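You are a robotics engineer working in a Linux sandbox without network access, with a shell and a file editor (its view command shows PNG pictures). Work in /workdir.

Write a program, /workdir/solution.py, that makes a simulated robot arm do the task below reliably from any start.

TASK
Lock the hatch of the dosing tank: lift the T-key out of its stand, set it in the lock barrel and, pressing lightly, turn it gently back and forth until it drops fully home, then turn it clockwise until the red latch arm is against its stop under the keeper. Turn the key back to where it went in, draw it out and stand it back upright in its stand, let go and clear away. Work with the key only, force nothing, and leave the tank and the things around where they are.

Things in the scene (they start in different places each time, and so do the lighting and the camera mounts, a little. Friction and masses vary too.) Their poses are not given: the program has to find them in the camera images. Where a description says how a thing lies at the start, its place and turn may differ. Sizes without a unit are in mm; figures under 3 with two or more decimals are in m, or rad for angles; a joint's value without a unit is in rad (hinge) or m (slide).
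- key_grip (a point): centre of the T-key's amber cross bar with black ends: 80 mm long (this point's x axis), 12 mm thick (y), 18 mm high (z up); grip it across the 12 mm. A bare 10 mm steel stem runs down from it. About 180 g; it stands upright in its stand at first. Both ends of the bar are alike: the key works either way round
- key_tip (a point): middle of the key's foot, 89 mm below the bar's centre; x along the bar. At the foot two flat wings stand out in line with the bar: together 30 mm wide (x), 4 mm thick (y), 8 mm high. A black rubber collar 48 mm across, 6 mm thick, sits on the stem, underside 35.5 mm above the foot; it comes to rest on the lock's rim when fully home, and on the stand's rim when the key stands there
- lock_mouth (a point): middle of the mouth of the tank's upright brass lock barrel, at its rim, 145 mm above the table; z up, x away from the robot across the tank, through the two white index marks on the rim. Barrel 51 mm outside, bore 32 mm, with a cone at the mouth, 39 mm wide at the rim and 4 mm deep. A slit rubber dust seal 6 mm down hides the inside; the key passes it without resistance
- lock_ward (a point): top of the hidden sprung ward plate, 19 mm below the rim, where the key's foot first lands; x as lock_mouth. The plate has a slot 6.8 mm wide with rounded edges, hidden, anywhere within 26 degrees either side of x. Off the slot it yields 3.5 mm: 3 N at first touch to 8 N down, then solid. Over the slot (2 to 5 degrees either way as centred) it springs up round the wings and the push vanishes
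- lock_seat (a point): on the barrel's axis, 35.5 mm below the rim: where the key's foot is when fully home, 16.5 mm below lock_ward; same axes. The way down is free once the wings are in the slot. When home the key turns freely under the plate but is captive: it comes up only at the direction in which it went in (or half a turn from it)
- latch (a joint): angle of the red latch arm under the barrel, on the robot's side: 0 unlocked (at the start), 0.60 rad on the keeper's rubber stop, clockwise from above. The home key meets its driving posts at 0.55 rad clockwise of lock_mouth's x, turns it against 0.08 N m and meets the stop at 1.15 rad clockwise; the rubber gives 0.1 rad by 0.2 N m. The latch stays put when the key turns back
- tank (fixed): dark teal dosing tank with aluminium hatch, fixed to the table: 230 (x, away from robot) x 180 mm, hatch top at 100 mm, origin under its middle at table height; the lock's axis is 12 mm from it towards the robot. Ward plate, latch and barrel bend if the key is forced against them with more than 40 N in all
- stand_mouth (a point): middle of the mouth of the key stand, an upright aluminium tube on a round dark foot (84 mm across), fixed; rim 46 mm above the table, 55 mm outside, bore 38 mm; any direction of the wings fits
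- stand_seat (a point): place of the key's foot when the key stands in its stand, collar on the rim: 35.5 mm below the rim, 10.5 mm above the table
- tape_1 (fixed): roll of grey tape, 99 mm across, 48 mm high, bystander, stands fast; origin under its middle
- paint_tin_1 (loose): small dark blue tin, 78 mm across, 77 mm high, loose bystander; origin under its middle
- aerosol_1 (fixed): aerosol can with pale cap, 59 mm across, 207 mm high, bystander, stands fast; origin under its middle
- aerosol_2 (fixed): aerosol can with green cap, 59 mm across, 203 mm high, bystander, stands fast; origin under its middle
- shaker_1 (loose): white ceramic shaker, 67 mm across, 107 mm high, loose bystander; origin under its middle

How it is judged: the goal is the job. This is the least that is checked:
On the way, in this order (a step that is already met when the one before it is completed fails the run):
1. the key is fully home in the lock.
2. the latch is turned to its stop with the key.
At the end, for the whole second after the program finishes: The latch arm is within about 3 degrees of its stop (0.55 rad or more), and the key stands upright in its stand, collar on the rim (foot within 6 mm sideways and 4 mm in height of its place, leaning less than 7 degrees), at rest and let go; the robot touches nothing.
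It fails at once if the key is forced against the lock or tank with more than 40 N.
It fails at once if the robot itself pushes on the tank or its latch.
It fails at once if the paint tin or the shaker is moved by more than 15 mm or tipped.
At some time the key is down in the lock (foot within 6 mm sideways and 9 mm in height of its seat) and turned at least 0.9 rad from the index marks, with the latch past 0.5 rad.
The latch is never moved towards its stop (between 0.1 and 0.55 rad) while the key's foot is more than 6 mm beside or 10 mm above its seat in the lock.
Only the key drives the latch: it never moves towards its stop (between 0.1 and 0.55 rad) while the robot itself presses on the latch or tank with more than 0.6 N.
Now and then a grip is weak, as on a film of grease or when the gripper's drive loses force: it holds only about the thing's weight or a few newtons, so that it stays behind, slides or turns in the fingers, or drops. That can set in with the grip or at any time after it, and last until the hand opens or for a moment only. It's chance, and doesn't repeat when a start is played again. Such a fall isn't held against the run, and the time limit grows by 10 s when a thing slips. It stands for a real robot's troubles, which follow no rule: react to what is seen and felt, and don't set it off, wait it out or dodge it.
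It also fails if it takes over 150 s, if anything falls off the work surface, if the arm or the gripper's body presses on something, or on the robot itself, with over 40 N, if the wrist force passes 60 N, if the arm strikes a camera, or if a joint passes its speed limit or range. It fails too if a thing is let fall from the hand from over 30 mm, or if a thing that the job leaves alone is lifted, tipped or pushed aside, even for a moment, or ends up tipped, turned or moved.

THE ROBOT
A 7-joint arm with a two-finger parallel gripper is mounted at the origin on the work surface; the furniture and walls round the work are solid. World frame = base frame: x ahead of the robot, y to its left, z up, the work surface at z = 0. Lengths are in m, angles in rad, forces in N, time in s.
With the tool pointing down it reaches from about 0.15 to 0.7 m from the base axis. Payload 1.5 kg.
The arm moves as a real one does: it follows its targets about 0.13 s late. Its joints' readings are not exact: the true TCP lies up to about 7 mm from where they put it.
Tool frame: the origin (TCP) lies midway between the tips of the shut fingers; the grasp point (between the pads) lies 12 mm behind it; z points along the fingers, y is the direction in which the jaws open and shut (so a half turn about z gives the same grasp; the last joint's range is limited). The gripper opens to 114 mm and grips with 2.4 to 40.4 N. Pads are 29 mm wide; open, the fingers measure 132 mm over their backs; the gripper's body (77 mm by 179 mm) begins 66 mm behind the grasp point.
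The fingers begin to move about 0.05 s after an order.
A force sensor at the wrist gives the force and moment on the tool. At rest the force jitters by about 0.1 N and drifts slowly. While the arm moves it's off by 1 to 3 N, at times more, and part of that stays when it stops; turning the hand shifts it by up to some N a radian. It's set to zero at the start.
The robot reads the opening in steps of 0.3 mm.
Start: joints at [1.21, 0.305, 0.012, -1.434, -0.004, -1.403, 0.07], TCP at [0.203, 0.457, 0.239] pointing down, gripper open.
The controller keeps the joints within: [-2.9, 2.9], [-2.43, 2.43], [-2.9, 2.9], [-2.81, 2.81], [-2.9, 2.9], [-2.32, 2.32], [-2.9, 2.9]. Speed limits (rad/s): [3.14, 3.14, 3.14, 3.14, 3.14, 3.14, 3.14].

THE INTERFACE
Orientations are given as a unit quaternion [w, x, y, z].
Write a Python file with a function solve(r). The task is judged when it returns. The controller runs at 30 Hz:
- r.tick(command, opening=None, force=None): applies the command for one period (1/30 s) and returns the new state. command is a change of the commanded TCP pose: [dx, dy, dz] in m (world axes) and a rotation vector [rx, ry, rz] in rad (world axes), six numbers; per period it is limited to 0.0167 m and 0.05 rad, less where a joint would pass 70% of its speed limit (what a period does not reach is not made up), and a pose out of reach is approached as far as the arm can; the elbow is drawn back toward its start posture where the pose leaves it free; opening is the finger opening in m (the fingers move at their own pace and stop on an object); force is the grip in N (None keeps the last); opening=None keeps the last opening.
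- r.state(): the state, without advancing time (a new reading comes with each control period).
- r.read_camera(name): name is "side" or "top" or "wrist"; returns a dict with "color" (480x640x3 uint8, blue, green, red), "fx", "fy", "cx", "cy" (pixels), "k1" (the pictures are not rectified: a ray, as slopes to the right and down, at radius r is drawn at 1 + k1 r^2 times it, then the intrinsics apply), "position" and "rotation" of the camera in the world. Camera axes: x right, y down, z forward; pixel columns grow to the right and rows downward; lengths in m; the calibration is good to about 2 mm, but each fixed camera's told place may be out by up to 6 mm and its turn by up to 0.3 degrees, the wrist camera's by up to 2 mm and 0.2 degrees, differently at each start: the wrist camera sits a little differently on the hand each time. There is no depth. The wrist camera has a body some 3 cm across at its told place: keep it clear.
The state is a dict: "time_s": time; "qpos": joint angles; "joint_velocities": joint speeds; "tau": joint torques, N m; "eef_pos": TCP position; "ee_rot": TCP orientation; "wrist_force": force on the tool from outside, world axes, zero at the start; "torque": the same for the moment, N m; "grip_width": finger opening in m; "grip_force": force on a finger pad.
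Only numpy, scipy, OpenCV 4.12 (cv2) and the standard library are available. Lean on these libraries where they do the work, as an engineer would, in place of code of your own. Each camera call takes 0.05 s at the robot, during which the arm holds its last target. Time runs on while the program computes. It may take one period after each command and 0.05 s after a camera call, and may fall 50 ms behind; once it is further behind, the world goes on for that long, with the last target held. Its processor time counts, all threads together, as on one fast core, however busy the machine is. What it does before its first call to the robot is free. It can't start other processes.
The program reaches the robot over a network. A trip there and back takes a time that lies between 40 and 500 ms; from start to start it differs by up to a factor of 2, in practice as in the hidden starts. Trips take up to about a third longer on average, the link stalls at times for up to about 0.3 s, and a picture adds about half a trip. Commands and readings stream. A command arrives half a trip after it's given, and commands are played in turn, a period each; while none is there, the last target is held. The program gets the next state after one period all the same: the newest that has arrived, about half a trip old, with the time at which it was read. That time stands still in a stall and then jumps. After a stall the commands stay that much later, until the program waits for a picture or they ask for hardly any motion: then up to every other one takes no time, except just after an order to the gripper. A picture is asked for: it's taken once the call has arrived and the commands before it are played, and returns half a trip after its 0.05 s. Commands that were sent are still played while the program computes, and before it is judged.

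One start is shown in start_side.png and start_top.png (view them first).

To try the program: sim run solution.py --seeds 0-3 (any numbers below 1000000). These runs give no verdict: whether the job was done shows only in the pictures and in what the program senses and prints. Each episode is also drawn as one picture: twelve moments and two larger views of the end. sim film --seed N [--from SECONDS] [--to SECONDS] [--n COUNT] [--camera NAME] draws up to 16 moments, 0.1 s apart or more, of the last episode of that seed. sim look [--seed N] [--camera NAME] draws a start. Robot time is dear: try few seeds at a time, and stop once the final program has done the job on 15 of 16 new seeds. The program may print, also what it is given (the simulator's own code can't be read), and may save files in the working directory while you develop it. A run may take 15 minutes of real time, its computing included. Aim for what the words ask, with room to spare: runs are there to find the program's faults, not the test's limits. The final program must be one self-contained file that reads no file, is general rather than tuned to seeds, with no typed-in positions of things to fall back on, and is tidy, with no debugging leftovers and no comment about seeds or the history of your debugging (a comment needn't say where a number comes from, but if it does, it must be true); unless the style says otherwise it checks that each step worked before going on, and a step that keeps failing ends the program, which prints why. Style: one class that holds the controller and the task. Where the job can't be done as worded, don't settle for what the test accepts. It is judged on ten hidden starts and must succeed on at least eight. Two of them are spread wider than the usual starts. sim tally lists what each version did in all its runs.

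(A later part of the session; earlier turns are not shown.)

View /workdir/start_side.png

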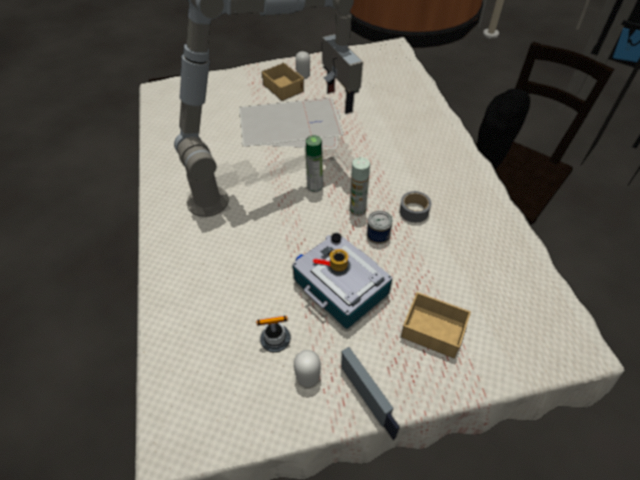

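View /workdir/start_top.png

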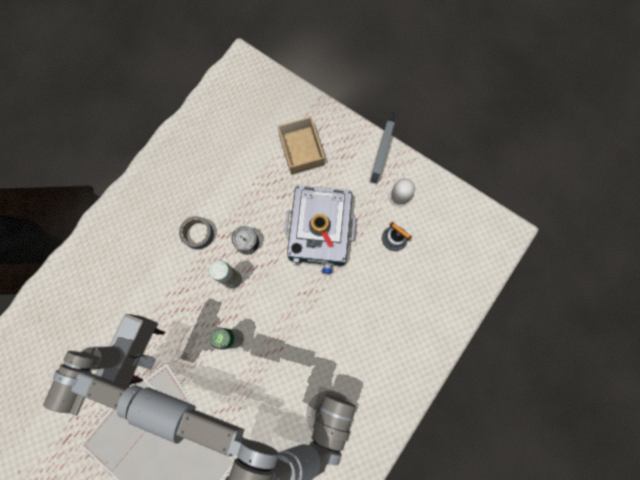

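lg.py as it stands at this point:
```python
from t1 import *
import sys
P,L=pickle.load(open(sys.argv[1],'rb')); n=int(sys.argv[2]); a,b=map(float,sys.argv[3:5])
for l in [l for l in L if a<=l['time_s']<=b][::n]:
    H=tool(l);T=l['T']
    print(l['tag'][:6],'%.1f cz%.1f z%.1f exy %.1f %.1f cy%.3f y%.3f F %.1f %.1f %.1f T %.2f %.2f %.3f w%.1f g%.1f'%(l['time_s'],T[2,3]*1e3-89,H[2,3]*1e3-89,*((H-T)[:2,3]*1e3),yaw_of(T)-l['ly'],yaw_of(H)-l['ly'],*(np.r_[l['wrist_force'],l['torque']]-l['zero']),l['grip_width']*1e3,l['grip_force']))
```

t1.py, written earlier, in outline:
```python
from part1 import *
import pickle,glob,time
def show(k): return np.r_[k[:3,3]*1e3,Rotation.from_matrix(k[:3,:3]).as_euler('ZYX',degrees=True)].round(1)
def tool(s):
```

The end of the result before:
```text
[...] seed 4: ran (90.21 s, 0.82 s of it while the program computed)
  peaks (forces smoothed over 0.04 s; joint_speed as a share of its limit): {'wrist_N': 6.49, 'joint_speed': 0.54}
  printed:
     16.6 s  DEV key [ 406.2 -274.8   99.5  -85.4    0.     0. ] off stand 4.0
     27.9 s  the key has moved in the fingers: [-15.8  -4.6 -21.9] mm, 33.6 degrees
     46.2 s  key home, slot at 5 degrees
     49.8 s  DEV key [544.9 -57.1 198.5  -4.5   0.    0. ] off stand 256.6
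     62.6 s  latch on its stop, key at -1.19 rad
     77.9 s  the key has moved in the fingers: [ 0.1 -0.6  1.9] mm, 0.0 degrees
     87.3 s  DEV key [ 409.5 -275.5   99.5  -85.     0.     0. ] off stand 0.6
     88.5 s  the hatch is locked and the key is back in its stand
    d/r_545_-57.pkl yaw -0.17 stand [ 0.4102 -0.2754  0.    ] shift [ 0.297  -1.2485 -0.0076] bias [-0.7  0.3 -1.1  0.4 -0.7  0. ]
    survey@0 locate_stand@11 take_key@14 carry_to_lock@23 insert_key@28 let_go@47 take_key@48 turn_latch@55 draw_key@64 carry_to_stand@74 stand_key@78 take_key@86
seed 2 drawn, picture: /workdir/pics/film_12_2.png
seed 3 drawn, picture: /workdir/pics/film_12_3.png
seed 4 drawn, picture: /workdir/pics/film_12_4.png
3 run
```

```bash
cd /workdir; python3 lg.py d/r_558_-45.pkl 9 29 62; echo; python3 lg.py d/r_545_-57.pkl 7 32 47;  python3 lg.py d/r_545_-57.pkl 8 55 73
cat > pv.py <<'E'
from t1 import *
import sys
ims=[]
for a in sys.argv[1:]:
    f,*ts=a.split(':'); P,L=pickle.load(open('d/r_%s.pkl'%f,'rb'))
    for t in ts:
        p=min(P,key=lambda p:abs(p['s']['time_s']-float(t))); v=prepare(p)
        if p['grip'] is None: ims.append((255*(cv2.resize(p['color'][:,80:560],(600,600))/255)**.6).astype(np.uint8)); continue
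        k=tool(p['s'])@p['grip']@p['bias']; ims.append(overlay(v,k,2.5.__int__()+0,150)); print(a,t,key_contrast([v],k[None],.0015))
while len(ims)%3: ims.append(ims[0]*0)
cv2.imwrite('v.png',np.vstack([np.hstack(ims[i:i+3]) for i in range(0,len(ims),3)]))
E
python3 pv.py 541_31:24.9:44.5:82 545_-57:27.9:64 558_-45:52
```

View /workdir/v.png

```text
insert 29.2 cz150.0 z149.9 exy -0.1 -0.5 cy0.454 y0.453 F -0.2 0.1 -2.5 T -0.00 0.02 -0.004 w11.7 g30.0
insert 29.6 cz150.0 z149.7 exy -0.3 0.0 cy0.454 y0.454 F 0.2 0.1 -2.4 T -0.02 -0.00 -0.001 w11.7 g30.0
insert 29.8 cz149.3 z149.7 exy -0.3 0.2 cy0.454 y0.455 F -0.1 -0.0 -0.0 T -0.00 0.02 -0.001 w11.7 g30.0
insert 30.2 cz147.9 z149.5 exy -0.3 0.7 cy0.454 y0.456 F -0.2 -0.2 0.2 T -0.00 0.01 -0.006 w11.7 g30.0
insert 30.5 cz146.6 z148.7 exy -0.6 0.2 cy0.454 y0.455 F 0.1 -0.4 0.0 T -0.01 -0.00 -0.016 w11.7 g30.0
insert 30.8 cz145.2 z147.6 exy -0.4 0.1 cy0.454 y0.455 F 0.0 -0.1 0.1 T -0.00 0.01 -0.015 w11.7 g30.0
insert 31.0 cz143.9 z146.5 exy -0.4 0.1 cy0.454 y0.454 F -0.0 -0.2 0.2 T -0.00 0.02 -0.015 w11.7 g30.0
insert 31.3 cz142.5 z145.5 exy -0.4 0.1 cy0.454 y0.454 F -0.2 -0.3 0.1 T 0.01 0.00 -0.002 w11.7 g30.0
insert 31.6 cz141.2 z143.8 exy -0.4 0.1 cy0.454 y0.454 F -0.1 -0.1 -0.0 T -0.00 0.01 0.006 w11.7 g30.0
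insert 31.9 cz139.8 z142.3 exy -0.4 0.1 cy0.454 y0.454 F 0.2 -0.1 0.2 T 0.00 0.00 -0.006 w11.7 g30.0
insert 32.3 cz138.5 z140.9 exy -0.4 0.1 cy0.454 y0.454 F -0.1 -0.1 -0.1 T -0.01 -0.01 -0.001 w11.7 g30.0
insert 32.5 cz137.1 z139.6 exy -0.4 0.1 cy0.454 y0.454 F -0.3 -0.3 -0.2 T -0.00 0.00 -0.000 w11.7 g30.0
insert 32.9 cz135.8 z138.2 exy -0.4 0.1 cy0.454 y0.454 F -0.3 -0.5 -0.1 T -0.00 0.01 -0.001 w11.7 g30.0
insert 33.1 cz134.4 z137.0 exy -0.4 0.1 cy0.454 y0.454 F -0.3 0.1 0.2 T 0.00 0.01 -0.012 w11.7 g30.0
insert 33.5 cz133.1 z135.5 exy -0.4 0.1 cy0.454 y0.454 F -0.2 -0.3 0.0 T 0.01 0.01 -0.002 w11.7 g30.0
insert 33.7 cz131.7 z134.2 exy -0.4 0.1 cy0.454 y0.454 F -0.1 0.1 0.1 T -0.01 0.01 -0.001 w11.7 g30.0
insert 34.0 cz130.4 z132.8 exy -0.4 0.1 cy0.454 y0.454 F -0.2 0.0 0.1 T -0.01 0.01 -0.009 w11.7 g30.0
insert 34.4 cz129.0 z131.5 exy -0.4 0.1 cy0.454 y0.454 F 0.2 -0.0 0.1 T 0.02 0.01 0.004 w11.7 g30.0
insert 34.6 cz127.9 z130.2 exy -0.4 0.1 cy0.454 y0.454 F -0.1 0.1 -0.1 T 0.00 0.01 -0.013 w11.7 g30.0
insert 35.0 cz127.3 z128.8 exy -0.4 0.1 cy0.454 y0.454 F 0.1 0.0 0.2 T -0.00 0.02 -0.019 w11.7 g30.0
insert 35.3 cz126.7 z127.6 exy -0.4 0.1 cy0.454 y0.455 F -0.2 -0.2 0.0 T 0.01 0.01 -0.018 w11.7 g30.0
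insert 35.6 cz126.1 z127.0 exy -0.4 0.1 cy0.454 y0.455 F 0.0 -0.1 0.3 T -0.01 -0.00 -0.007 w11.7 g30.0
insert 35.8 cz125.5 z126.4 exy -0.4 0.1 cy0.454 y0.455 F -0.2 -0.2 0.2 T -0.00 -0.00 0.004 w11.7 g30.0
insert 36.1 cz124.9 z125.8 exy -0.4 0.1 cy0.454 y0.455 F -0.4 -0.1 0.0 T -0.00 0.01 0.004 w11.7 g30.0
insert 36.5 cz124.3 z125.2 exy -0.4 -0.0 cy0.454 y0.454 F -0.5 -0.3 0.2 T -0.02 0.02 -0.008 w11.7 g30.0
insert 36.8 cz123.7 z124.6 exy -0.4 0.0 cy0.454 y0.454 F -0.3 -0.1 0.3 T 0.03 0.01 -0.011 w11.7 g30.0
insert 37.1 cz123.1 z124.0 exy -0.3 0.5 cy0.454 y0.455 F -0.4 -0.3 0.1 T 0.02 0.02 -0.010 w11.7 g30.0
insert 37.4 cz122.5 z123.4 exy -0.3 0.6 cy0.454 y0.455 F -0.1 -0.0 0.5 T 0.06 0.01 -0.007 w11.7 g30.0
insert 37.6 cz122.0 z122.8 exy -0.4 0.5 cy0.454 y0.455 F -0.1 0.2 0.1 T 0.09 0.04 -0.019 w11.7 g30.0
insert 38.0 cz122.0 z122.2 exy -0.4 0.4 cy0.454 y0.455 F -0.2 0.1 -0.0 T 0.10 0.05 -0.028 w11.7 g30.0
insert 38.3 cz122.0 z121.7 exy -0.5 0.4 cy0.454 y0.455 F -0.4 0.0 0.1 T 0.11 0.06 -0.005 w11.7 g30.0
insert 38.6 cz121.4 z121.7 exy -0.5 0.4 cy0.454 y0.455 F -0.2 -0.0 0.1 T 0.11 0.05 -0.010 w11.7 g30.0
insert 38.9 cz120.1 z121.7 exy -0.5 0.4 cy0.454 y0.455 F -0.3 0.2 0.1 T 0.12 0.06 -0.016 w11.7 g30.0
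insert 39.2 cz118.7 z121.1 exy -0.7 0.2 cy0.454 y0.455 F -0.3 0.2 0.3 T 0.14 0.04 -0.027 w11.7 g30.0
insert 39.5 cz117.4 z119.7 exy -0.8 0.1 cy0.454 y0.454 F -0.4 0.4 0.3 T 0.16 0.11 -0.004 w11.7 g30.0
insert 39.8 cz116.1 z118.4 exy -0.5 0.1 cy0.454 y0.454 F -0.8 0.6 0.6 T 0.21 0.11 -0.020 w11.7 g30.0
insert 40.1 cz114.8 z117.1 exy -0.4 0.1 cy0.454 y0.454 F -0.7 0.8 0.3 T 0.25 0.11 -0.022 w11.7 g30.0
insert 40.4 cz113.4 z115.8 exy -0.4 -0.0 cy0.454 y0.454 F -0.9 0.8 0.2 T 0.28 0.12 -0.038 w11.7 g30.0
insert 40.6 cz112.1 z114.3 exy -0.4 -0.5 cy0.454 y0.454 F -0.8 0.7 -0.2 T 0.21 0.08 -0.023 w11.7 g30.0
insert 41.0 cz111.2 z113.3 exy -0.2 -1.1 cy0.454 y0.454 F -0.4 0.1 -0.1 T 0.03 0.03 -0.013 w11.7 g30.0
insert 41.2 cz110.6 z112.1 exy 0.8 -0.6 cy0.454 y0.454 F -0.3 -0.2 0.3 T 0.00 0.03 -0.011 w11.7 g30.0
insert 41.5 cz110.0 z110.9 exy 0.1 -0.1 cy0.454 y0.454 F -0.1 0.1 -0.1 T 0.00 0.00 -0.011 w11.7 g30.0
insert 41.9 cz109.4 z110.3 exy -0.3 0.0 cy0.454 y0.454 F -0.2 -0.6 0.3 T 0.00 0.01 -0.016 w11.7 g30.0
insert 42.2 cz108.8 z109.6 exy -0.5 0.1 cy0.454 y0.455 F -0.2 -0.2 0.2 T -0.00 0.02 -0.001 w11.7 g30.0
insert 42.4 cz108.2 z109.5 exy -0.5 0.1 cy0.454 y0.455 F -0.5 -0.3 1.6 T 0.01 0.04 -0.009 w11.7 g30.0
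insert 42.7 cz109.5 z109.4 exy -0.5 0.0 cy0.454 y0.455 F -0.2 0.0 3.7 T 0.05 0.04 -0.015 w11.7 g30.0
turn_l 43.8 cz110.2 z109.3 exy -0.6 -0.1 cy0.454 y0.455 F -0.6 -0.2 8.1 T 0.10 0.03 -0.010 w11.7 g29.9
turn_l 44.1 cz110.5 z109.3 exy -0.6 -0.1 cy0.384 y0.455 F -0.7 -0.4 8.0 T 0.11 0.03 -0.011 w11.7 g29.9
turn_l 44.3 cz110.5 z109.3 exy -0.6 -0.1 cy0.294 y0.455 F -0.4 -0.2 8.0 T 0.11 -0.01 -0.003 w11.7 g29.9
turn_l 44.7 cz110.5 z109.3 exy -1.2 0.7 cy0.205 y0.388 F -0.5 0.1 7.6 T 0.17 0.01 0.056 w11.7 g30.0
turn_l 44.9 cz110.5 z109.3 exy -1.6 1.6 cy0.115 y0.308 F -1.2 0.4 8.0 T 0.27 0.07 0.058 w11.7 g30.0
turn_l 45.3 cz110.5 z109.3 exy -1.4 2.0 cy0.026 y0.210 F -0.7 1.0 7.8 T 0.30 0.03 0.086 w11.7 g30.0
turn_l 45.6 cz110.5 z109.3 exy -1.3 2.1 cy-0.064 y0.123 F -0.8 0.5 7.9 T 0.29 0.01 0.098 w11.7 g30.0
turn_l 45.9 cz110.5 z109.4 exy -1.2 2.1 cy-0.154 y0.038 F -0.6 0.9 8.2 T 0.29 -0.01 0.084 w11.7 g30.0
turn_l 46.2 cz110.5 z109.4 exy -1.2 2.1 cy-0.243 y-0.052 F -0.9 1.0 7.8 T 0.27 -0.01 0.088 w11.7 g30.0
turn_l 46.5 cz110.5 z109.4 exy -1.0 2.1 cy-0.333 y-0.141 F -0.4 0.6 8.0 T 0.27 -0.05 0.094 w11.7 g30.0
turn_l 46.7 cz110.5 z109.4 exy -0.7 2.2 cy-0.423 y-0.221 F -1.1 1.0 8.1 T 0.27 -0.05 0.092 w11.7 g30.0
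turn_l 47.1 cz110.5 z109.3 exy -0.3 2.3 cy-0.512 y-0.318 F -0.5 1.0 8.0 T 0.30 -0.04 0.101 w11.7 g30.0
turn_l 47.4 cz110.5 z109.4 exy -0.2 2.3 cy-0.602 y-0.406 F -0.6 1.2 7.9 T 0.25 -0.03 0.111 w11.7 g30.0
turn_l 47.6 cz110.5 z109.4 exy -0.4 1.7 cy-0.691 y-0.494 F -0.8 0.2 7.9 T 0.16 -0.01 0.114 w11.7 g30.0
turn_l 48.0 cz110.5 z109.4 exy -0.7 1.1 cy-0.781 y-0.587 F -0.5 0.1 7.8 T 0.10 -0.02 0.168 w11.7 g30.0
turn_l 48.3 cz110.5 z109.4 exy -0.6 1.1 cy-0.871 y-0.677 F -0.7 0.3 8.2 T 0.10 -0.02 0.173 w11.7 g30.0
turn_l 48.5 cz110.5 z109.4 exy -0.6 1.2 cy-0.960 y-0.759 F -0.7 0.8 7.7 T 0.12 -0.04 0.168 w11.7 g30.0
turn_l 48.9 cz110.5 z109.4 exy -0.5 1.2 cy-1.050 y-0.851 F -0.4 0.7 8.0 T 0.10 -0.04 0.188 w11.7 g30.0
turn_l 49.2 cz110.5 z109.4 exy -0.4 1.2 cy-1.050 y-0.945 F -0.4 0.3 7.7 T 0.09 -0.05 0.182 w11.7 g30.0
turn_l 49.5 cz110.5 z109.4 exy -0.3 1.2 cy-1.065 y-1.027 F -0.6 0.7 8.3 T 0.10 -0.03 0.172 w11.7 g30.0
turn_l 49.8 cz110.5 z109.4 exy -0.3 1.3 cy-1.080 y-1.035 F -0.7 0.5 11.5 T 0.11 -0.03 0.198 w11.7 g30.0
turn_l 50.1 cz110.5 z109.3 exy -0.2 1.3 cy-1.095 y-1.048 F -2.0 0.5 13.8 T 0.15 0.14 0.226 w11.7 g30.0
turn_l 50.4 cz110.5 z109.4 exy -0.0 1.3 cy-1.055 y-1.063 F -2.5 0.7 12.5 T 0.14 0.26 0.226 w11.7 g30.0
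turn_l 50.6 cz110.5 z109.4 exy 0.2 1.3 cy-1.007 y-1.078 F -2.4 0.5 11.9 T 0.13 0.34 0.225 w11.7 g30.0
draw_k 51.7 cz110.5 z109.4 exy 0.5 0.1 cy-0.996 y-1.011 F -1.2 0.1 11.2 T 0.05 0.12 -0.053 w11.7 g30.0
draw_k 52.0 cz110.5 z109.4 exy 0.5 0.1 cy-0.927 y-1.011 F -1.3 -0.1 11.4 T 0.06 0.11 -0.041 w11.7 g30.0
draw_k 52.3 cz110.5 z109.4 exy 0.6 -0.1 cy-0.807 y-0.998 F -1.4 -0.1 11.5 T 0.02 0.08 -0.041 w11.7 g30.0
draw_k 52.6 cz110.5 z109.4 exy 0.7 -1.0 cy-0.647 y-0.937 F -1.1 0.4 11.5 T 0.16 0.09 -0.136 w11.7 g30.0
draw_k 52.9 cz110.5 z109.5 exy 0.1 -1.6 cy-0.462 y-0.819 F -1.3 0.1 12.6 T 0.18 0.27 -0.122 w11.7 g29.9
draw_k 53.2 cz110.5 z109.5 exy -0.6 -2.4 cy-0.265 y-0.658 F -2.0 0.2 12.2 T 0.10 0.43 -0.151 w11.7 g29.9
draw_k 53.5 cz110.5 z109.4 exy -1.0 -2.7 cy-0.068 y-0.469 F -2.9 -0.7 12.2 T 0.10 0.52 -0.174 w11.7 g29.9
draw_k 53.8 cz110.5 z109.4 exy -0.7 -2.5 cy0.115 y-0.283 F -2.0 -0.5 11.7 T 0.14 0.36 -0.145 w11.7 g30.0
draw_k 54.1 cz110.5 z109.4 exy -0.6 -2.4 cy0.271 y-0.102 F -2.0 -0.2 11.9 T 0.14 0.35 -0.143 w11.7 g30.0
draw_k 54.4 cz110.5 z109.3 exy -0.5 -2.3 cy0.386 y0.102 F -1.9 0.3 11.6 T 0.17 0.30 -0.138 w11.7 g30.0
draw_k 54.7 cz110.5 z109.3 exy -0.1 -2.1 cy0.448 y0.257 F -1.3 0.4 11.2 T 0.19 0.21 -0.144 w11.7 g29.9
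draw_k 55.0 cz110.5 z109.3 exy 0.0 -2.1 cy0.455 y0.367 F -1.3 0.1 11.5 T 0.19 0.20 -0.137 w11.7 g29.9
draw_k 55.3 cz110.5 z109.2 exy -0.0 -2.1 cy0.455 y0.435 F -1.4 -0.1 11.9 T 0.21 0.15 -0.127 w11.7 g29.9
draw_k 55.6 cz110.5 z109.2 exy -0.1 -2.1 cy0.455 y0.443 F -0.5 0.3 11.3 T 0.21 -0.01 -0.165 w11.7 g29.9
draw_k 55.9 cz110.5 z109.2 exy -0.2 -2.1 cy0.455 y0.444 F -0.6 0.2 9.8 T 0.19 -0.01 -0.137 w11.7 g29.9
draw_k 56.2 cz110.5 z109.3 exy -0.2 -2.0 cy0.455 y0.445 F -0.4 -0.1 7.5 T 0.15 -0.01 -0.112 w11.7 g29.9
draw_k 56.5 cz110.7 z109.3 exy -0.2 -2.1 cy0.455 y0.445 F -0.5 -0.2 7.6 T 0.15 0.02 -0.108 w11.7 g29.9
draw_k 56.8 cz111.6 z109.3 exy -0.2 -2.1 cy0.455 y0.445 F -0.3 -0.3 7.6 T 0.16 -0.00 -0.107 w11.7 g29.9
draw_k 57.1 cz112.5 z109.3 exy -0.2 -2.0 cy0.455 y0.447 F -0.3 -0.3 6.3 T 0.12 -0.01 -0.090 w11.7 g29.9
draw_k 57.4 cz113.4 z109.5 exy -0.7 -0.7 cy0.455 y0.455 F 0.8 -0.7 1.1 T -0.09 -0.24 -0.015 w11.7 g30.0
draw_k 57.7 cz114.3 z110.7 exy -1.0 2.4 cy0.455 y0.460 F 0.3 -0.4 0.1 T -0.03 -0.01 -0.005 w11.7 g30.0
draw_k 58.0 cz115.2 z112.2 exy -0.5 0.9 cy0.455 y0.457 F 0.1 -0.1 -0.0 T -0.01 -0.00 -0.005 w11.7 g30.0
draw_k 58.3 cz116.1 z113.5 exy -0.4 0.0 cy0.455 y0.456 F -0.0 0.0 0.3 T -0.00 0.01 -0.004 w11.7 g30.0
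draw_k 58.6 cz116.5 z114.4 exy -0.4 0.2 cy0.455 y0.456 F -0.1 -0.0 -0.0 T 0.04 0.02 0.005 w11.7 g30.0
draw_k 58.9 cz116.5 z115.4 exy -0.4 0.4 cy0.455 y0.456 F -0.4 0.3 0.1 T 0.08 0.04 -0.004 w11.7 g30.0
draw_k 59.2 cz116.5 z115.9 exy -0.4 0.4 cy0.455 y0.456 F -0.4 0.5 -0.1 T 0.14 0.04 -0.006 w11.7 g30.0
draw_k 59.5 cz117.5 z116.2 exy -0.5 0.3 cy0.455 y0.456 F -0.2 0.5 -0.2 T 0.16 0.04 -0.013 w11.7 g30.0
draw_k 59.8 cz120.4 z116.5 exy -0.9 0.1 cy0.455 y0.456 F -0.2 0.7 0.1 T 0.16 0.05 -0.032 w11.7 g30.0
draw_k 60.1 cz124.2 z117.5 exy -1.0 0.1 cy0.455 y0.456 F -0.2 0.4 -0.1 T 0.16 0.06 -0.015 w11.7 g30.0
draw_k 60.4 cz128.1 z119.7 exy -0.6 0.2 cy0.455 y0.456 F -0.6 0.5 -0.2 T 0.18 0.10 -0.008 w11.7 g30.0
draw_k 60.7 cz131.0 z122.6 exy -0.4 0.2 cy0.455 y0.456 F -0.4 0.7 -0.2 T 0.19 0.08 -0.014 w11.7 g30.0
draw_k 61.0 cz132.0 z127.6 exy 0.6 -1.1 cy0.455 y0.455 F -0.4 0.2 0.3 T 0.01 0.01 0.003 w11.7 g30.0

insert 32.0 cz141.5 z143.7 exy -0.4 0.1 cy0.454 y0.454 F 0.2 -0.1 0.4 T -0.02 -0.02 -0.004 w11.7 g30.0
insert 32.2 cz140.4 z142.6 exy -0.4 0.1 cy0.454 y0.454 F -0.1 -0.1 0.1 T -0.02 -0.01 -0.013 w11.7 g30.0
insert 32.5 cz139.4 z141.6 exy -0.4 0.1 cy0.454 y0.454 F 0.1 0.2 -0.1 T 0.00 -0.00 0.018 w11.7 g30.0
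insert 32.7 cz138.3 z140.5 exy -0.4 0.1 cy0.454 y0.454 F 0.2 0.2 0.4 T 0.01 -0.00 0.014 w11.7 g30.0
insert 32.9 cz137.3 z139.4 exy -0.4 0.1 cy0.454 y0.454 F -0.0 -0.0 0.1 T -0.01 -0.00 -0.001 w11.7 g30.0
insert 33.1 cz136.2 z138.4 exy -0.4 0.1 cy0.454 y0.454 F 0.0 0.2 0.3 T 0.00 -0.00 -0.000 w11.7 g30.0
insert 33.4 cz135.2 z137.3 exy -0.4 0.1 cy0.454 y0.454 F 0.2 0.2 -0.0 T -0.00 0.00 -0.001 w11.7 g30.0
insert 33.6 cz134.1 z136.3 exy -0.4 0.1 cy0.454 y0.454 F 0.1 0.0 0.2 T 0.00 -0.01 0.004 w11.7 g30.0
insert 33.9 cz133.1 z135.3 exy -0.4 0.1 cy0.454 y0.454 F 0.4 0.4 0.2 T -0.01 -0.00 0.001 w11.7 g30.0
insert 34.1 cz132.0 z134.2 exy -0.4 0.1 cy0.454 y0.454 F 0.3 0.4 -0.0 T -0.00 -0.01 -0.006 w11.7 g30.0
insert 34.3 cz131.0 z133.2 exy -0.4 0.1 cy0.454 y0.454 F 0.5 0.3 0.3 T -0.00 -0.00 0.001 w11.7 g30.0
insert 34.6 cz129.9 z132.1 exy -0.4 0.1 cy0.454 y0.454 F -0.0 0.1 0.1 T 0.01 -0.02 -0.006 w11.7 g30.0
insert 34.8 cz128.9 z131.0 exy -0.4 0.1 cy0.454 y0.454 F 0.1 0.4 0.1 T 0.01 -0.01 0.000 w11.7 g30.0
insert 35.0 cz127.9 z130.1 exy -0.4 0.1 cy0.454 y0.454 F 0.2 0.2 0.2 T 0.00 -0.02 0.003 w11.7 g30.0
insert 35.3 cz127.5 z128.9 exy -0.4 0.1 cy0.454 y0.454 F 0.1 -0.0 0.0 T -0.01 -0.02 0.004 w11.7 g30.0
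insert 35.5 cz127.0 z127.9 exy -0.4 0.1 cy0.454 y0.454 F -0.1 0.1 0.3 T 0.00 -0.01 -0.007 w11.7 g30.0
insert 35.7 cz126.5 z127.3 exy -0.4 0.1 cy0.454 y0.454 F 0.1 0.1 0.1 T 0.02 -0.01 -0.008 w11.7 g30.0
insert 36.0 cz126.1 z126.8 exy -0.4 0.1 cy0.454 y0.454 F -0.0 0.1 0.3 T -0.01 -0.00 -0.001 w11.7 g30.0
insert 36.2 cz125.6 z126.4 exy -0.4 0.1 cy0.454 y0.454 F 0.3 0.3 0.1 T -0.00 -0.00 0.001 w11.7 g30.0
insert 36.4 cz125.2 z126.2 exy -0.4 0.0 cy0.454 y0.454 F 0.0 0.2 1.2 T 0.02 0.04 0.012 w11.7 g30.0
insert 36.7 cz126.0 z126.1 exy -0.5 0.0 cy0.454 y0.454 F 0.0 0.1 3.0 T 0.04 0.02 0.008 w11.7 g30.0
insert 36.9 cz124.7 z125.6 exy -0.5 0.0 cy0.454 y0.454 F 0.2 0.4 3.6 T 0.05 0.02 0.004 w11.7 g30.0
insert 37.1 cz124.7 z125.2 exy -0.5 0.0 cy0.454 y0.454 F 0.1 0.1 4.0 T 0.04 0.02 0.003 w11.7 g30.0
insert 37.3 cz124.7 z125.2 exy -0.5 0.0 cy0.454 y0.454 F 0.1 0.4 4.1 T 0.04 0.01 0.011 w11.7 g30.0
insert 37.6 cz124.7 z124.7 exy -0.5 0.0 cy0.454 y0.454 F -0.0 0.5 4.4 T 0.04 0.03 0.008 w11.7 g30.0
insert 37.8 cz124.7 z124.5 exy -0.5 0.0 cy0.435 y0.454 F 0.0 0.3 5.0 T 0.05 0.01 -0.000 w11.7 g30.0
insert 38.1 cz124.7 z124.4 exy -0.5 0.0 cy0.410 y0.454 F 0.2 0.1 4.8 T 0.03 0.02 0.003 w11.7 g30.0
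insert 38.3 cz124.7 z124.3 exy -0.5 0.1 cy0.384 y0.444 F -0.0 0.0 5.4 T 0.05 -0.01 0.003 w11.7 g30.0
insert 38.5 cz124.7 z124.0 exy -0.6 0.4 cy0.358 y0.419 F 0.1 0.4 5.6 T 0.03 -0.01 0.002 w11.7 g30.0
insert 38.7 cz124.7 z123.8 exy -0.7 0.6 cy0.333 y0.397 F -0.0 0.7 5.9 T 0.10 -0.01 0.004 w11.7 g30.0
insert 39.0 cz124.7 z123.7 exy -0.7 0.7 cy0.307 y0.369 F -0.3 0.7 6.1 T 0.20 0.00 0.014 w11.7 g30.0
insert 39.2 cz124.7 z123.9 exy -0.7 0.7 cy0.282 y0.344 F 0.0 1.1 6.1 T 0.27 0.01 0.014 w11.7 g30.0
insert 39.5 cz124.7 z124.1 exy -0.6 0.4 cy0.256 y0.320 F -0.3 1.2 5.4 T 0.27 0.02 0.011 w11.7 g30.0
insert 39.7 cz124.7 z124.2 exy -0.6 0.1 cy0.230 y0.291 F 0.3 1.2 5.4 T 0.25 0.00 0.018 w11.7 g30.0
insert 39.9 cz124.7 z124.2 exy -0.5 -0.1 cy0.205 y0.268 F -0.1 1.0 5.3 T 0.20 0.01 0.026 w11.7 g30.0
insert 40.2 cz124.7 z124.2 exy -0.4 -1.0 cy0.179 y0.235 F 0.3 0.3 4.7 T -0.02 0.03 -0.001 w11.7 g30.0
insert 40.4 cz124.7 z124.2 exy -0.4 -1.0 cy0.157 y0.210 F 0.1 0.3 4.5 T 0.00 0.01 -0.024 w11.7 g30.0
insert 40.6 cz124.7 z124.1 exy -0.4 -0.9 cy0.131 y0.193 F 0.5 0.2 4.2 T -0.01 0.00 -0.045 w11.7 g30.0
insert 40.9 cz124.7 z124.1 exy -0.5 -0.8 cy0.106 y0.171 F 0.5 -0.1 3.7 T -0.06 -0.03 -0.040 w11.7 g30.0
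insert 41.1 cz124.7 z124.1 exy -0.5 -0.5 cy0.080 y0.149 F 0.3 -0.5 3.1 T -0.16 -0.04 -0.058 w11.7 g30.0
insert 41.3 cz124.7 z123.7 exy -0.7 -0.4 cy0.054 y0.125 F 0.8 -0.5 1.3 T -0.23 -0.07 -0.064 w11.7 g30.0
insert 41.6 cz124.7 z123.4 exy -1.0 -0.1 cy0.083 y0.100 F 0.4 -0.9 0.1 T -0.29 -0.00 -0.011 w11.7 g30.0
insert 41.8 cz124.2 z123.6 exy -1.0 0.2 cy0.095 y0.073 F 0.1 -0.3 -0.1 T -0.24 0.05 -0.008 w11.7 g30.0
insert 42.0 cz123.2 z123.9 exy -1.0 0.4 cy0.095 y0.060 F -0.0 -0.4 0.4 T -0.21 0.06 -0.010 w11.7 g30.0
insert 42.3 cz122.1 z123.7 exy -0.8 0.2 cy0.095 y0.088 F 0.2 -0.9 0.8 T -0.30 0.03 -0.010 w11.7 g30.0
insert 42.5 cz121.1 z123.6 exy 0.2 -0.1 cy0.095 y0.095 F 0.2 -0.9 0.6 T -0.32 0.12 -0.027 w11.7 g30.0
insert 42.7 cz120.0 z122.2 exy 0.1 -0.1 cy0.095 y0.095 F 0.1 -1.0 0.5 T -0.32 0.12 -0.007 w11.7 g30.0
insert 43.0 cz119.0 z121.2 exy -0.1 -0.1 cy0.095 y0.096 F 0.3 -1.0 0.6 T -0.35 0.04 -0.003 w11.7 g30.0
insert 43.2 cz117.9 z120.5 exy -0.1 -0.1 cy0.095 y0.096 F 0.2 -1.1 0.4 T -0.32 0.02 -0.020 w11.7 g30.0
insert 43.4 cz116.9 z119.5 exy -0.1 -0.1 cy0.095 y0.096 F 0.2 -1.0 0.3 T -0.33 0.02 -0.014 w11.7 g30.0
insert 43.7 cz115.8 z118.7 exy -0.2 -0.1 cy0.095 y0.095 F 0.1 -0.8 0.6 T -0.34 0.03 -0.020 w11.7 g30.0
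insert 43.9 cz114.8 z117.9 exy -0.2 -0.1 cy0.095 y0.095 F 0.4 -1.2 0.2 T -0.33 0.03 -0.004 w11.7 g30.0
insert 44.1 cz113.7 z117.1 exy -0.2 -0.1 cy0.095 y0.095 F 0.4 -1.1 0.1 T -0.34 0.01 -0.013 w11.7 g30.0
insert 44.4 cz112.7 z116.3 exy -0.2 -0.0 cy0.095 y0.095 F 0.2 -1.1 0.3 T -0.33 0.02 -0.020 w11.7 g30.0
insert 44.6 cz111.6 z115.4 exy -0.2 0.2 cy0.095 y0.095 F 0.4 -0.9 0.0 T -0.33 0.01 -0.023 w11.7 g30.0
insert 44.8 cz111.1 z113.6 exy -0.4 1.3 cy0.095 y0.096 F 0.4 -0.2 0.0 T -0.13 0.04 -0.002 w11.7 g30.0
insert 45.1 cz110.6 z112.2 exy -0.2 1.2 cy0.095 y0.096 F 0.1 0.3 -0.1 T -0.00 -0.01 0.010 w11.7 g30.0
insert 45.3 cz110.2 z111.0 exy -0.4 0.5 cy0.095 y0.096 F 0.3 0.1 0.1 T -0.01 -0.01 -0.003 w11.7 g30.0
insert 45.5 cz109.7 z110.5 exy -0.4 0.2 cy0.095 y0.095 F 0.3 0.3 0.1 T -0.00 -0.01 0.010 w11.7 g30.0
insert 45.8 cz109.3 z110.0 exy -0.4 0.1 cy0.095 y0.095 F 0.3 0.2 0.2 T -0.01 0.00 -0.007 w11.7 g30.0
insert 46.0 cz108.8 z109.8 exy -0.4 0.1 cy0.095 y0.095 F -0.0 0.4 1.5 T 0.02 0.03 -0.007 w11.7 g30.0
insert 46.2 cz109.8 z109.8 exy -0.5 0.2 cy0.095 y0.096 F -0.0 0.6 3.4 T -0.02 0.02 -0.007 w11.7 g30.0
insert 46.5 cz109.8 z109.7 exy -0.5 0.3 cy0.095 y0.096 F -0.4 0.3 5.8 T -0.06 0.01 -0.021 w11.7 g30.0
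turn_l 55.0 cz110.1 z109.2 exy -0.9 0.4 cy0.097 y0.097 F 0.5 0.0 2.7 T -0.01 -0.02 -0.002 w11.7 g30.0
turn_l 55.3 cz110.4 z109.2 exy -1.1 0.7 cy0.037 y0.097 F 0.5 -0.1 2.5 T -0.02 -0.03 0.002 w11.7 g30.0
turn_l 55.5 cz110.4 z109.1 exy -1.1 0.6 cy-0.043 y0.097 F 1.2 0.0 4.2 T -0.00 -0.22 0.007 w11.7 g30.0
turn_l 55.8 cz110.4 z109.2 exy -1.6 0.9 cy-0.123 y0.055 F 0.3 0.4 3.5 T 0.07 -0.05 0.022 w11.7 g30.0
turn_l 56.1 cz110.4 z109.2 exy -1.9 2.1 cy-0.202 y-0.032 F 0.2 1.3 2.2 T 0.20 0.00 0.006 w11.7 g30.0
turn_l 56.3 cz110.4 z109.3 exy -1.4 0.2 cy-0.282 y-0.115 F 0.3 0.6 0.2 T 0.08 0.01 0.009 w11.7 g30.0
turn_l 56.6 cz110.4 z109.6 exy -0.7 -0.2 cy-0.362 y-0.198 F 0.4 0.3 0.1 T 0.04 0.03 -0.003 w11.7 g30.0
turn_l 56.9 cz110.4 z109.9 exy -0.8 0.1 cy-0.442 y-0.270 F 0.4 0.4 -0.0 T 0.06 0.02 0.000 w11.7 g30.0
turn_l 57.1 cz110.4 z110.0 exy -0.7 0.3 cy-0.521 y-0.357 F -0.2 0.8 0.3 T 0.09 0.04 -0.000 w11.7 g30.0
turn_l 57.4 cz110.4 z110.0 exy -0.6 0.3 cy-0.601 y-0.437 F 0.3 0.9 -0.4 T 0.13 0.09 -0.007 w11.7 g30.0
turn_l 57.7 cz110.4 z110.0 exy -0.6 0.3 cy-0.681 y-0.514 F -0.1 0.9 0.1 T 0.16 0.12 0.000 w11.7 g30.0
turn_l 57.9 cz110.4 z110.0 exy -0.4 0.5 cy-0.761 y-0.592 F 0.5 0.7 0.0 T 0.23 0.10 0.083 w11.7 g30.0
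turn_l 58.2 cz110.4 z110.0 exy -0.3 0.5 cy-0.841 y-0.673 F -0.1 1.4 0.1 T 0.30 0.12 0.071 w11.7 g30.0
turn_l 58.5 cz110.4 z110.0 exy -0.3 0.5 cy-0.920 y-0.753 F 0.2 1.6 -0.0 T 0.36 0.11 0.078 w11.7 g30.0
turn_l 58.7 cz110.4 z110.0 exy -0.2 0.4 cy-1.000 y-0.831 F 0.5 1.9 0.1 T 0.43 0.08 0.077 w11.7 g30.0
turn_l 59.0 cz110.4 z110.0 exy -0.2 0.4 cy-1.050 y-0.910 F 0.5 2.1 -0.2 T 0.46 0.03 0.074 w11.7 g30.0
turn_l 59.3 cz110.4 z110.0 exy -0.2 0.4 cy-1.053 y-0.993 F 0.5 2.2 -0.3 T 0.51 -0.01 0.086 w11.7 g30.0
turn_l 59.5 cz110.4 z110.0 exy -0.2 0.4 cy-1.067 y-1.048 F 0.9 2.5 -0.4 T 0.56 -0.04 0.065 w11.7 g30.0
turn_l 59.8 cz110.4 z109.8 exy 0.1 0.5 cy-1.080 y-1.052 F 0.2 2.8 2.1 T 0.62 0.13 0.066 w11.7 g30.0
turn_l 60.1 cz110.4 z109.5 exy 0.3 0.4 cy-1.093 y-1.064 F 0.0 3.3 1.8 T 0.68 0.23 0.080 w11.7 g30.0
turn_l 60.3 cz110.4 z109.5 exy 0.0 0.3 cy-1.107 y-1.078 F 0.3 3.3 0.6 T 0.72 0.10 0.081 w11.7 g30.0
turn_l 60.6 cz110.4 z109.6 exy -0.1 0.3 cy-1.120 y-1.090 F 0.8 3.2 -0.5 T 0.73 -0.03 0.094 w11.7 g30.0
turn_l 60.9 cz110.4 z109.6 exy -0.2 0.3 cy-1.133 y-1.105 F 0.9 3.1 -1.5 T 0.75 -0.04 0.066 w11.7 g30.0
turn_l 61.1 cz110.4 z109.8 exy -0.2 0.3 cy-1.147 y-1.118 F 0.8 3.2 -2.0 T 0.78 -0.03 0.068 w11.7 g30.0
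turn_l 61.4 cz110.4 z110.0 exy -0.2 0.3 cy-1.160 y-1.131 F 0.9 3.3 -2.0 T 0.83 -0.05 0.066 w11.7 g30.0
turn_l 61.7 cz110.4 z110.1 exy -0.2 0.3 cy-1.173 y-1.144 F 1.1 3.5 -1.3 T 0.84 -0.03 0.059 w11.7 g30.0
turn_l 61.9 cz110.4 z110.1 exy -0.2 0.2 cy-1.187 y-1.158 F 0.8 3.7 -1.5 T 0.87 -0.04 0.065 w11.7 g30.0
turn_l 62.2 cz110.4 z110.1 exy -0.1 0.2 cy-1.200 y-1.170 F 0.8 3.7 -1.0 T 0.91 -0.04 0.116 w11.7 g30.0
turn_l 62.5 cz110.4 z110.1 exy -0.1 0.2 cy-1.166 y-1.182 F 0.8 3.5 -0.8 T 0.92 -0.05 0.233 w11.7 g30.0
turn_l 62.7 cz110.4 z110.1 exy -0.2 0.2 cy-1.126 y-1.194 F 0.7 3.7 -0.8 T 0.90 -0.05 0.370 w11.7 g30.1
draw_k 63.7 cz110.4 z110.2 exy -0.5 0.0 cy-1.122 y-1.126 F 0.9 4.1 0.4 T 1.00 -0.02 -0.011 w11.7 g30.0
draw_k 64.0 cz110.4 z110.2 exy -0.5 0.0 cy-1.069 y-1.126 F 0.9 4.2 0.3 T 0.99 -0.03 -0.013 w11.7 g30.0
draw_k 64.2 cz110.4 z110.1 exy -0.5 0.0 cy-0.967 y-1.119 F 0.7 4.1 0.7 T 0.97 -0.02 -0.013 w11.7 g30.0
draw_k 64.5 cz110.4 z110.1 exy -1.0 -0.1 cy-0.829 y-1.068 F 1.0 3.9 0.4 T 0.95 -0.02 -0.008 w11.7 g30.0
draw_k 64.8 cz110.4 z110.0 exy -1.8 -0.4 cy-0.667 y-0.972 F 0.7 4.0 0.5 T 0.89 0.00 -0.026 w11.7 g30.0
draw_k 65.0 cz110.4 z109.8 exy -2.4 -0.7 cy-0.494 y-0.833 F 0.1 3.4 0.1 T 0.87 0.10 -0.023 w11.7 g30.0
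draw_k 65.3 cz110.4 z109.8 exy -2.2 -0.9 cy-0.322 y-0.692 F 0.4 3.6 0.2 T 0.83 0.04 -0.003 w11.7 g30.0
draw_k 65.5 cz110.4 z109.8 exy -1.6 -1.3 cy-0.165 y-0.509 F 0.8 3.3 -0.4 T 0.77 0.03 -0.029 w11.7 g30.0
draw_k 65.8 cz110.4 z109.8 exy -1.8 -1.5 cy-0.034 y-0.338 F 0.5 3.6 0.1 T 0.75 0.03 -0.012 w11.7 g30.0
draw_k 66.1 cz110.4 z109.9 exy -1.6 -1.8 cy0.056 y-0.189 F 0.3 2.8 0.1 T 0.71 0.02 -0.022 w11.7 g30.1
draw_k 66.3 cz110.4 z109.9 exy -1.2 -2.1 cy0.095 y-0.054 F -0.2 3.3 0.0 T 0.67 0.03 -0.011 w11.7 g30.1
draw_k 66.6 cz110.4 z109.9 exy -1.1 -2.2 cy0.096 y0.038 F 0.2 2.9 0.3 T 0.66 0.03 -0.012 w11.7 g30.1
draw_k 66.9 cz110.4 z109.9 exy -1.1 -2.0 cy0.096 y0.091 F 0.3 1.6 0.2 T 0.36 0.03 0.007 w11.7 g30.0
draw_k 67.1 cz110.4 z109.9 exy -1.3 -1.7 cy0.096 y0.095 F 0.4 0.9 0.2 T 0.15 0.03 -0.002 w11.7 g30.0
draw_k 67.4 cz110.4 z111.3 exy -1.2 -0.9 cy0.096 y0.095 F -0.1 0.3 -0.2 T -0.00 0.02 0.004 w11.7 g30.0
draw_k 67.7 cz110.4 z110.9 exy -0.9 -0.1 cy0.096 y0.096 F 0.5 0.4 0.1 T 0.00 0.02 0.011 w11.7 g30.0
draw_k 67.9 cz110.4 z110.2 exy -0.8 0.1 cy0.096 y0.096 F 0.4 -0.0 0.1 T 0.01 0.03 0.009 w11.7 g30.0
draw_k 68.2 cz111.1 z110.0 exy -0.8 0.1 cy0.096 y0.096 F 0.3 0.0 -0.0 T -0.00 0.04 0.002 w11.7 g30.0
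draw_k 68.5 cz111.9 z110.0 exy -0.8 0.1 cy0.096 y0.096 F 0.3 0.4 0.2 T 0.01 0.03 -0.007 w11.7 g30.0
draw_k 68.8 cz112.7 z110.5 exy -0.7 0.1 cy0.096 y0.096 F -0.3 0.3 0.2 T 0.02 0.17 -0.009 w11.7 g30.0
draw_k 69.0 cz113.4 z111.3 exy -0.6 0.1 cy0.096 y0.096 F -0.4 0.5 0.2 T 0.03 0.21 -0.007 w11.7 g30.0
draw_k 69.3 cz114.2 z112.2 exy -0.6 0.1 cy0.096 y0.096 F -0.5 0.4 0.1 T 0.05 0.25 0.000 w11.7 g30.0
draw_k 69.5 cz115.0 z113.0 exy -0.6 0.1 cy0.096 y0.096 F -0.5 0.2 -0.0 T 0.04 0.28 0.008 w11.7 g30.0
draw_k 69.8 cz115.8 z113.8 exy -0.6 0.1 cy0.096 y0.096 F -0.7 0.5 -0.1 T 0.04 0.33 -0.003 w11.7 g30.0
draw_k 70.1 cz116.5 z114.6 exy -0.6 0.1 cy0.096 y0.096 F -0.6 0.6 -0.4 T 0.05 0.34 0.005 w11.7 g30.0
draw_k 70.3 cz116.5 z115.3 exy -0.5 0.1 cy0.096 y0.096 F -1.0 0.3 -0.2 T 0.07 0.35 0.004 w11.7 g30.0
draw_k 70.6 cz116.5 z116.1 exy -0.5 0.1 cy0.096 y0.096 F -1.1 0.3 -0.0 T 0.05 0.39 -0.008 w11.7 g30.0
draw_k 70.9 cz116.5 z116.2 exy -0.5 0.1 cy0.096 y0.096 F -1.5 0.6 0.3 T 0.07 0.42 -0.003 w11.7 g30.0
draw_k 71.2 cz117.7 z116.2 exy -0.5 0.1 cy0.096 y0.096 F -1.2 0.6 0.4 T 0.09 0.43 -0.004 w11.7 g30.0
draw_k 71.4 cz120.4 z116.2 exy -0.5 0.1 cy0.096 y0.096 F -1.2 0.6 0.6 T 0.08 0.43 0.000 w11.7 g30.0
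draw_k 71.7 cz123.8 z116.7 exy -0.5 0.1 cy0.096 y0.096 F -1.1 0.7 -0.3 T 0.09 0.41 -0.001 w11.7 g30.0
draw_k 71.9 cz127.3 z118.3 exy -0.4 0.1 cy0.096 y0.096 F -1.4 0.6 0.0 T 0.09 0.43 -0.002 w11.7 g30.0
draw_k 72.2 cz130.2 z120.9 exy -0.3 0.1 cy0.096 y0.096 F -1.5 0.7 -0.3 T 0.08 0.41 -0.005 w11.7 g30.0
draw_k 72.5 cz131.9 z124.6 exy -0.4 0.1 cy0.096 y0.096 F -1.0 0.5 -0.2 T 0.07 0.40 -0.003 w11.7 g30.0
draw_k 72.8 cz132.0 z128.8 exy -0.5 0.1 cy0.096 y0.096 F -1.3 0.2 -0.1 T 0.08 0.46 -0.001 w11.7 g30.0
541_31:24.9:44.5:82 24.9 [[0.7836 0.8565 0.5718]]
541_31:24.9:44.5:82 44.5 [[ 0.281   0.4654 -0.0342]]
541_31:24.9:44.5:82 82 [[0.764  0.9737 0.5777]]
545_-57:27.9:64 27.9 [[0.2061 0.4976 0.0101]]
545_-57:27.9:64 64 [[0.7669 0.963  0.4253]]
558_-45:52 52 [[0.767  0.9724 0.4192]]
```

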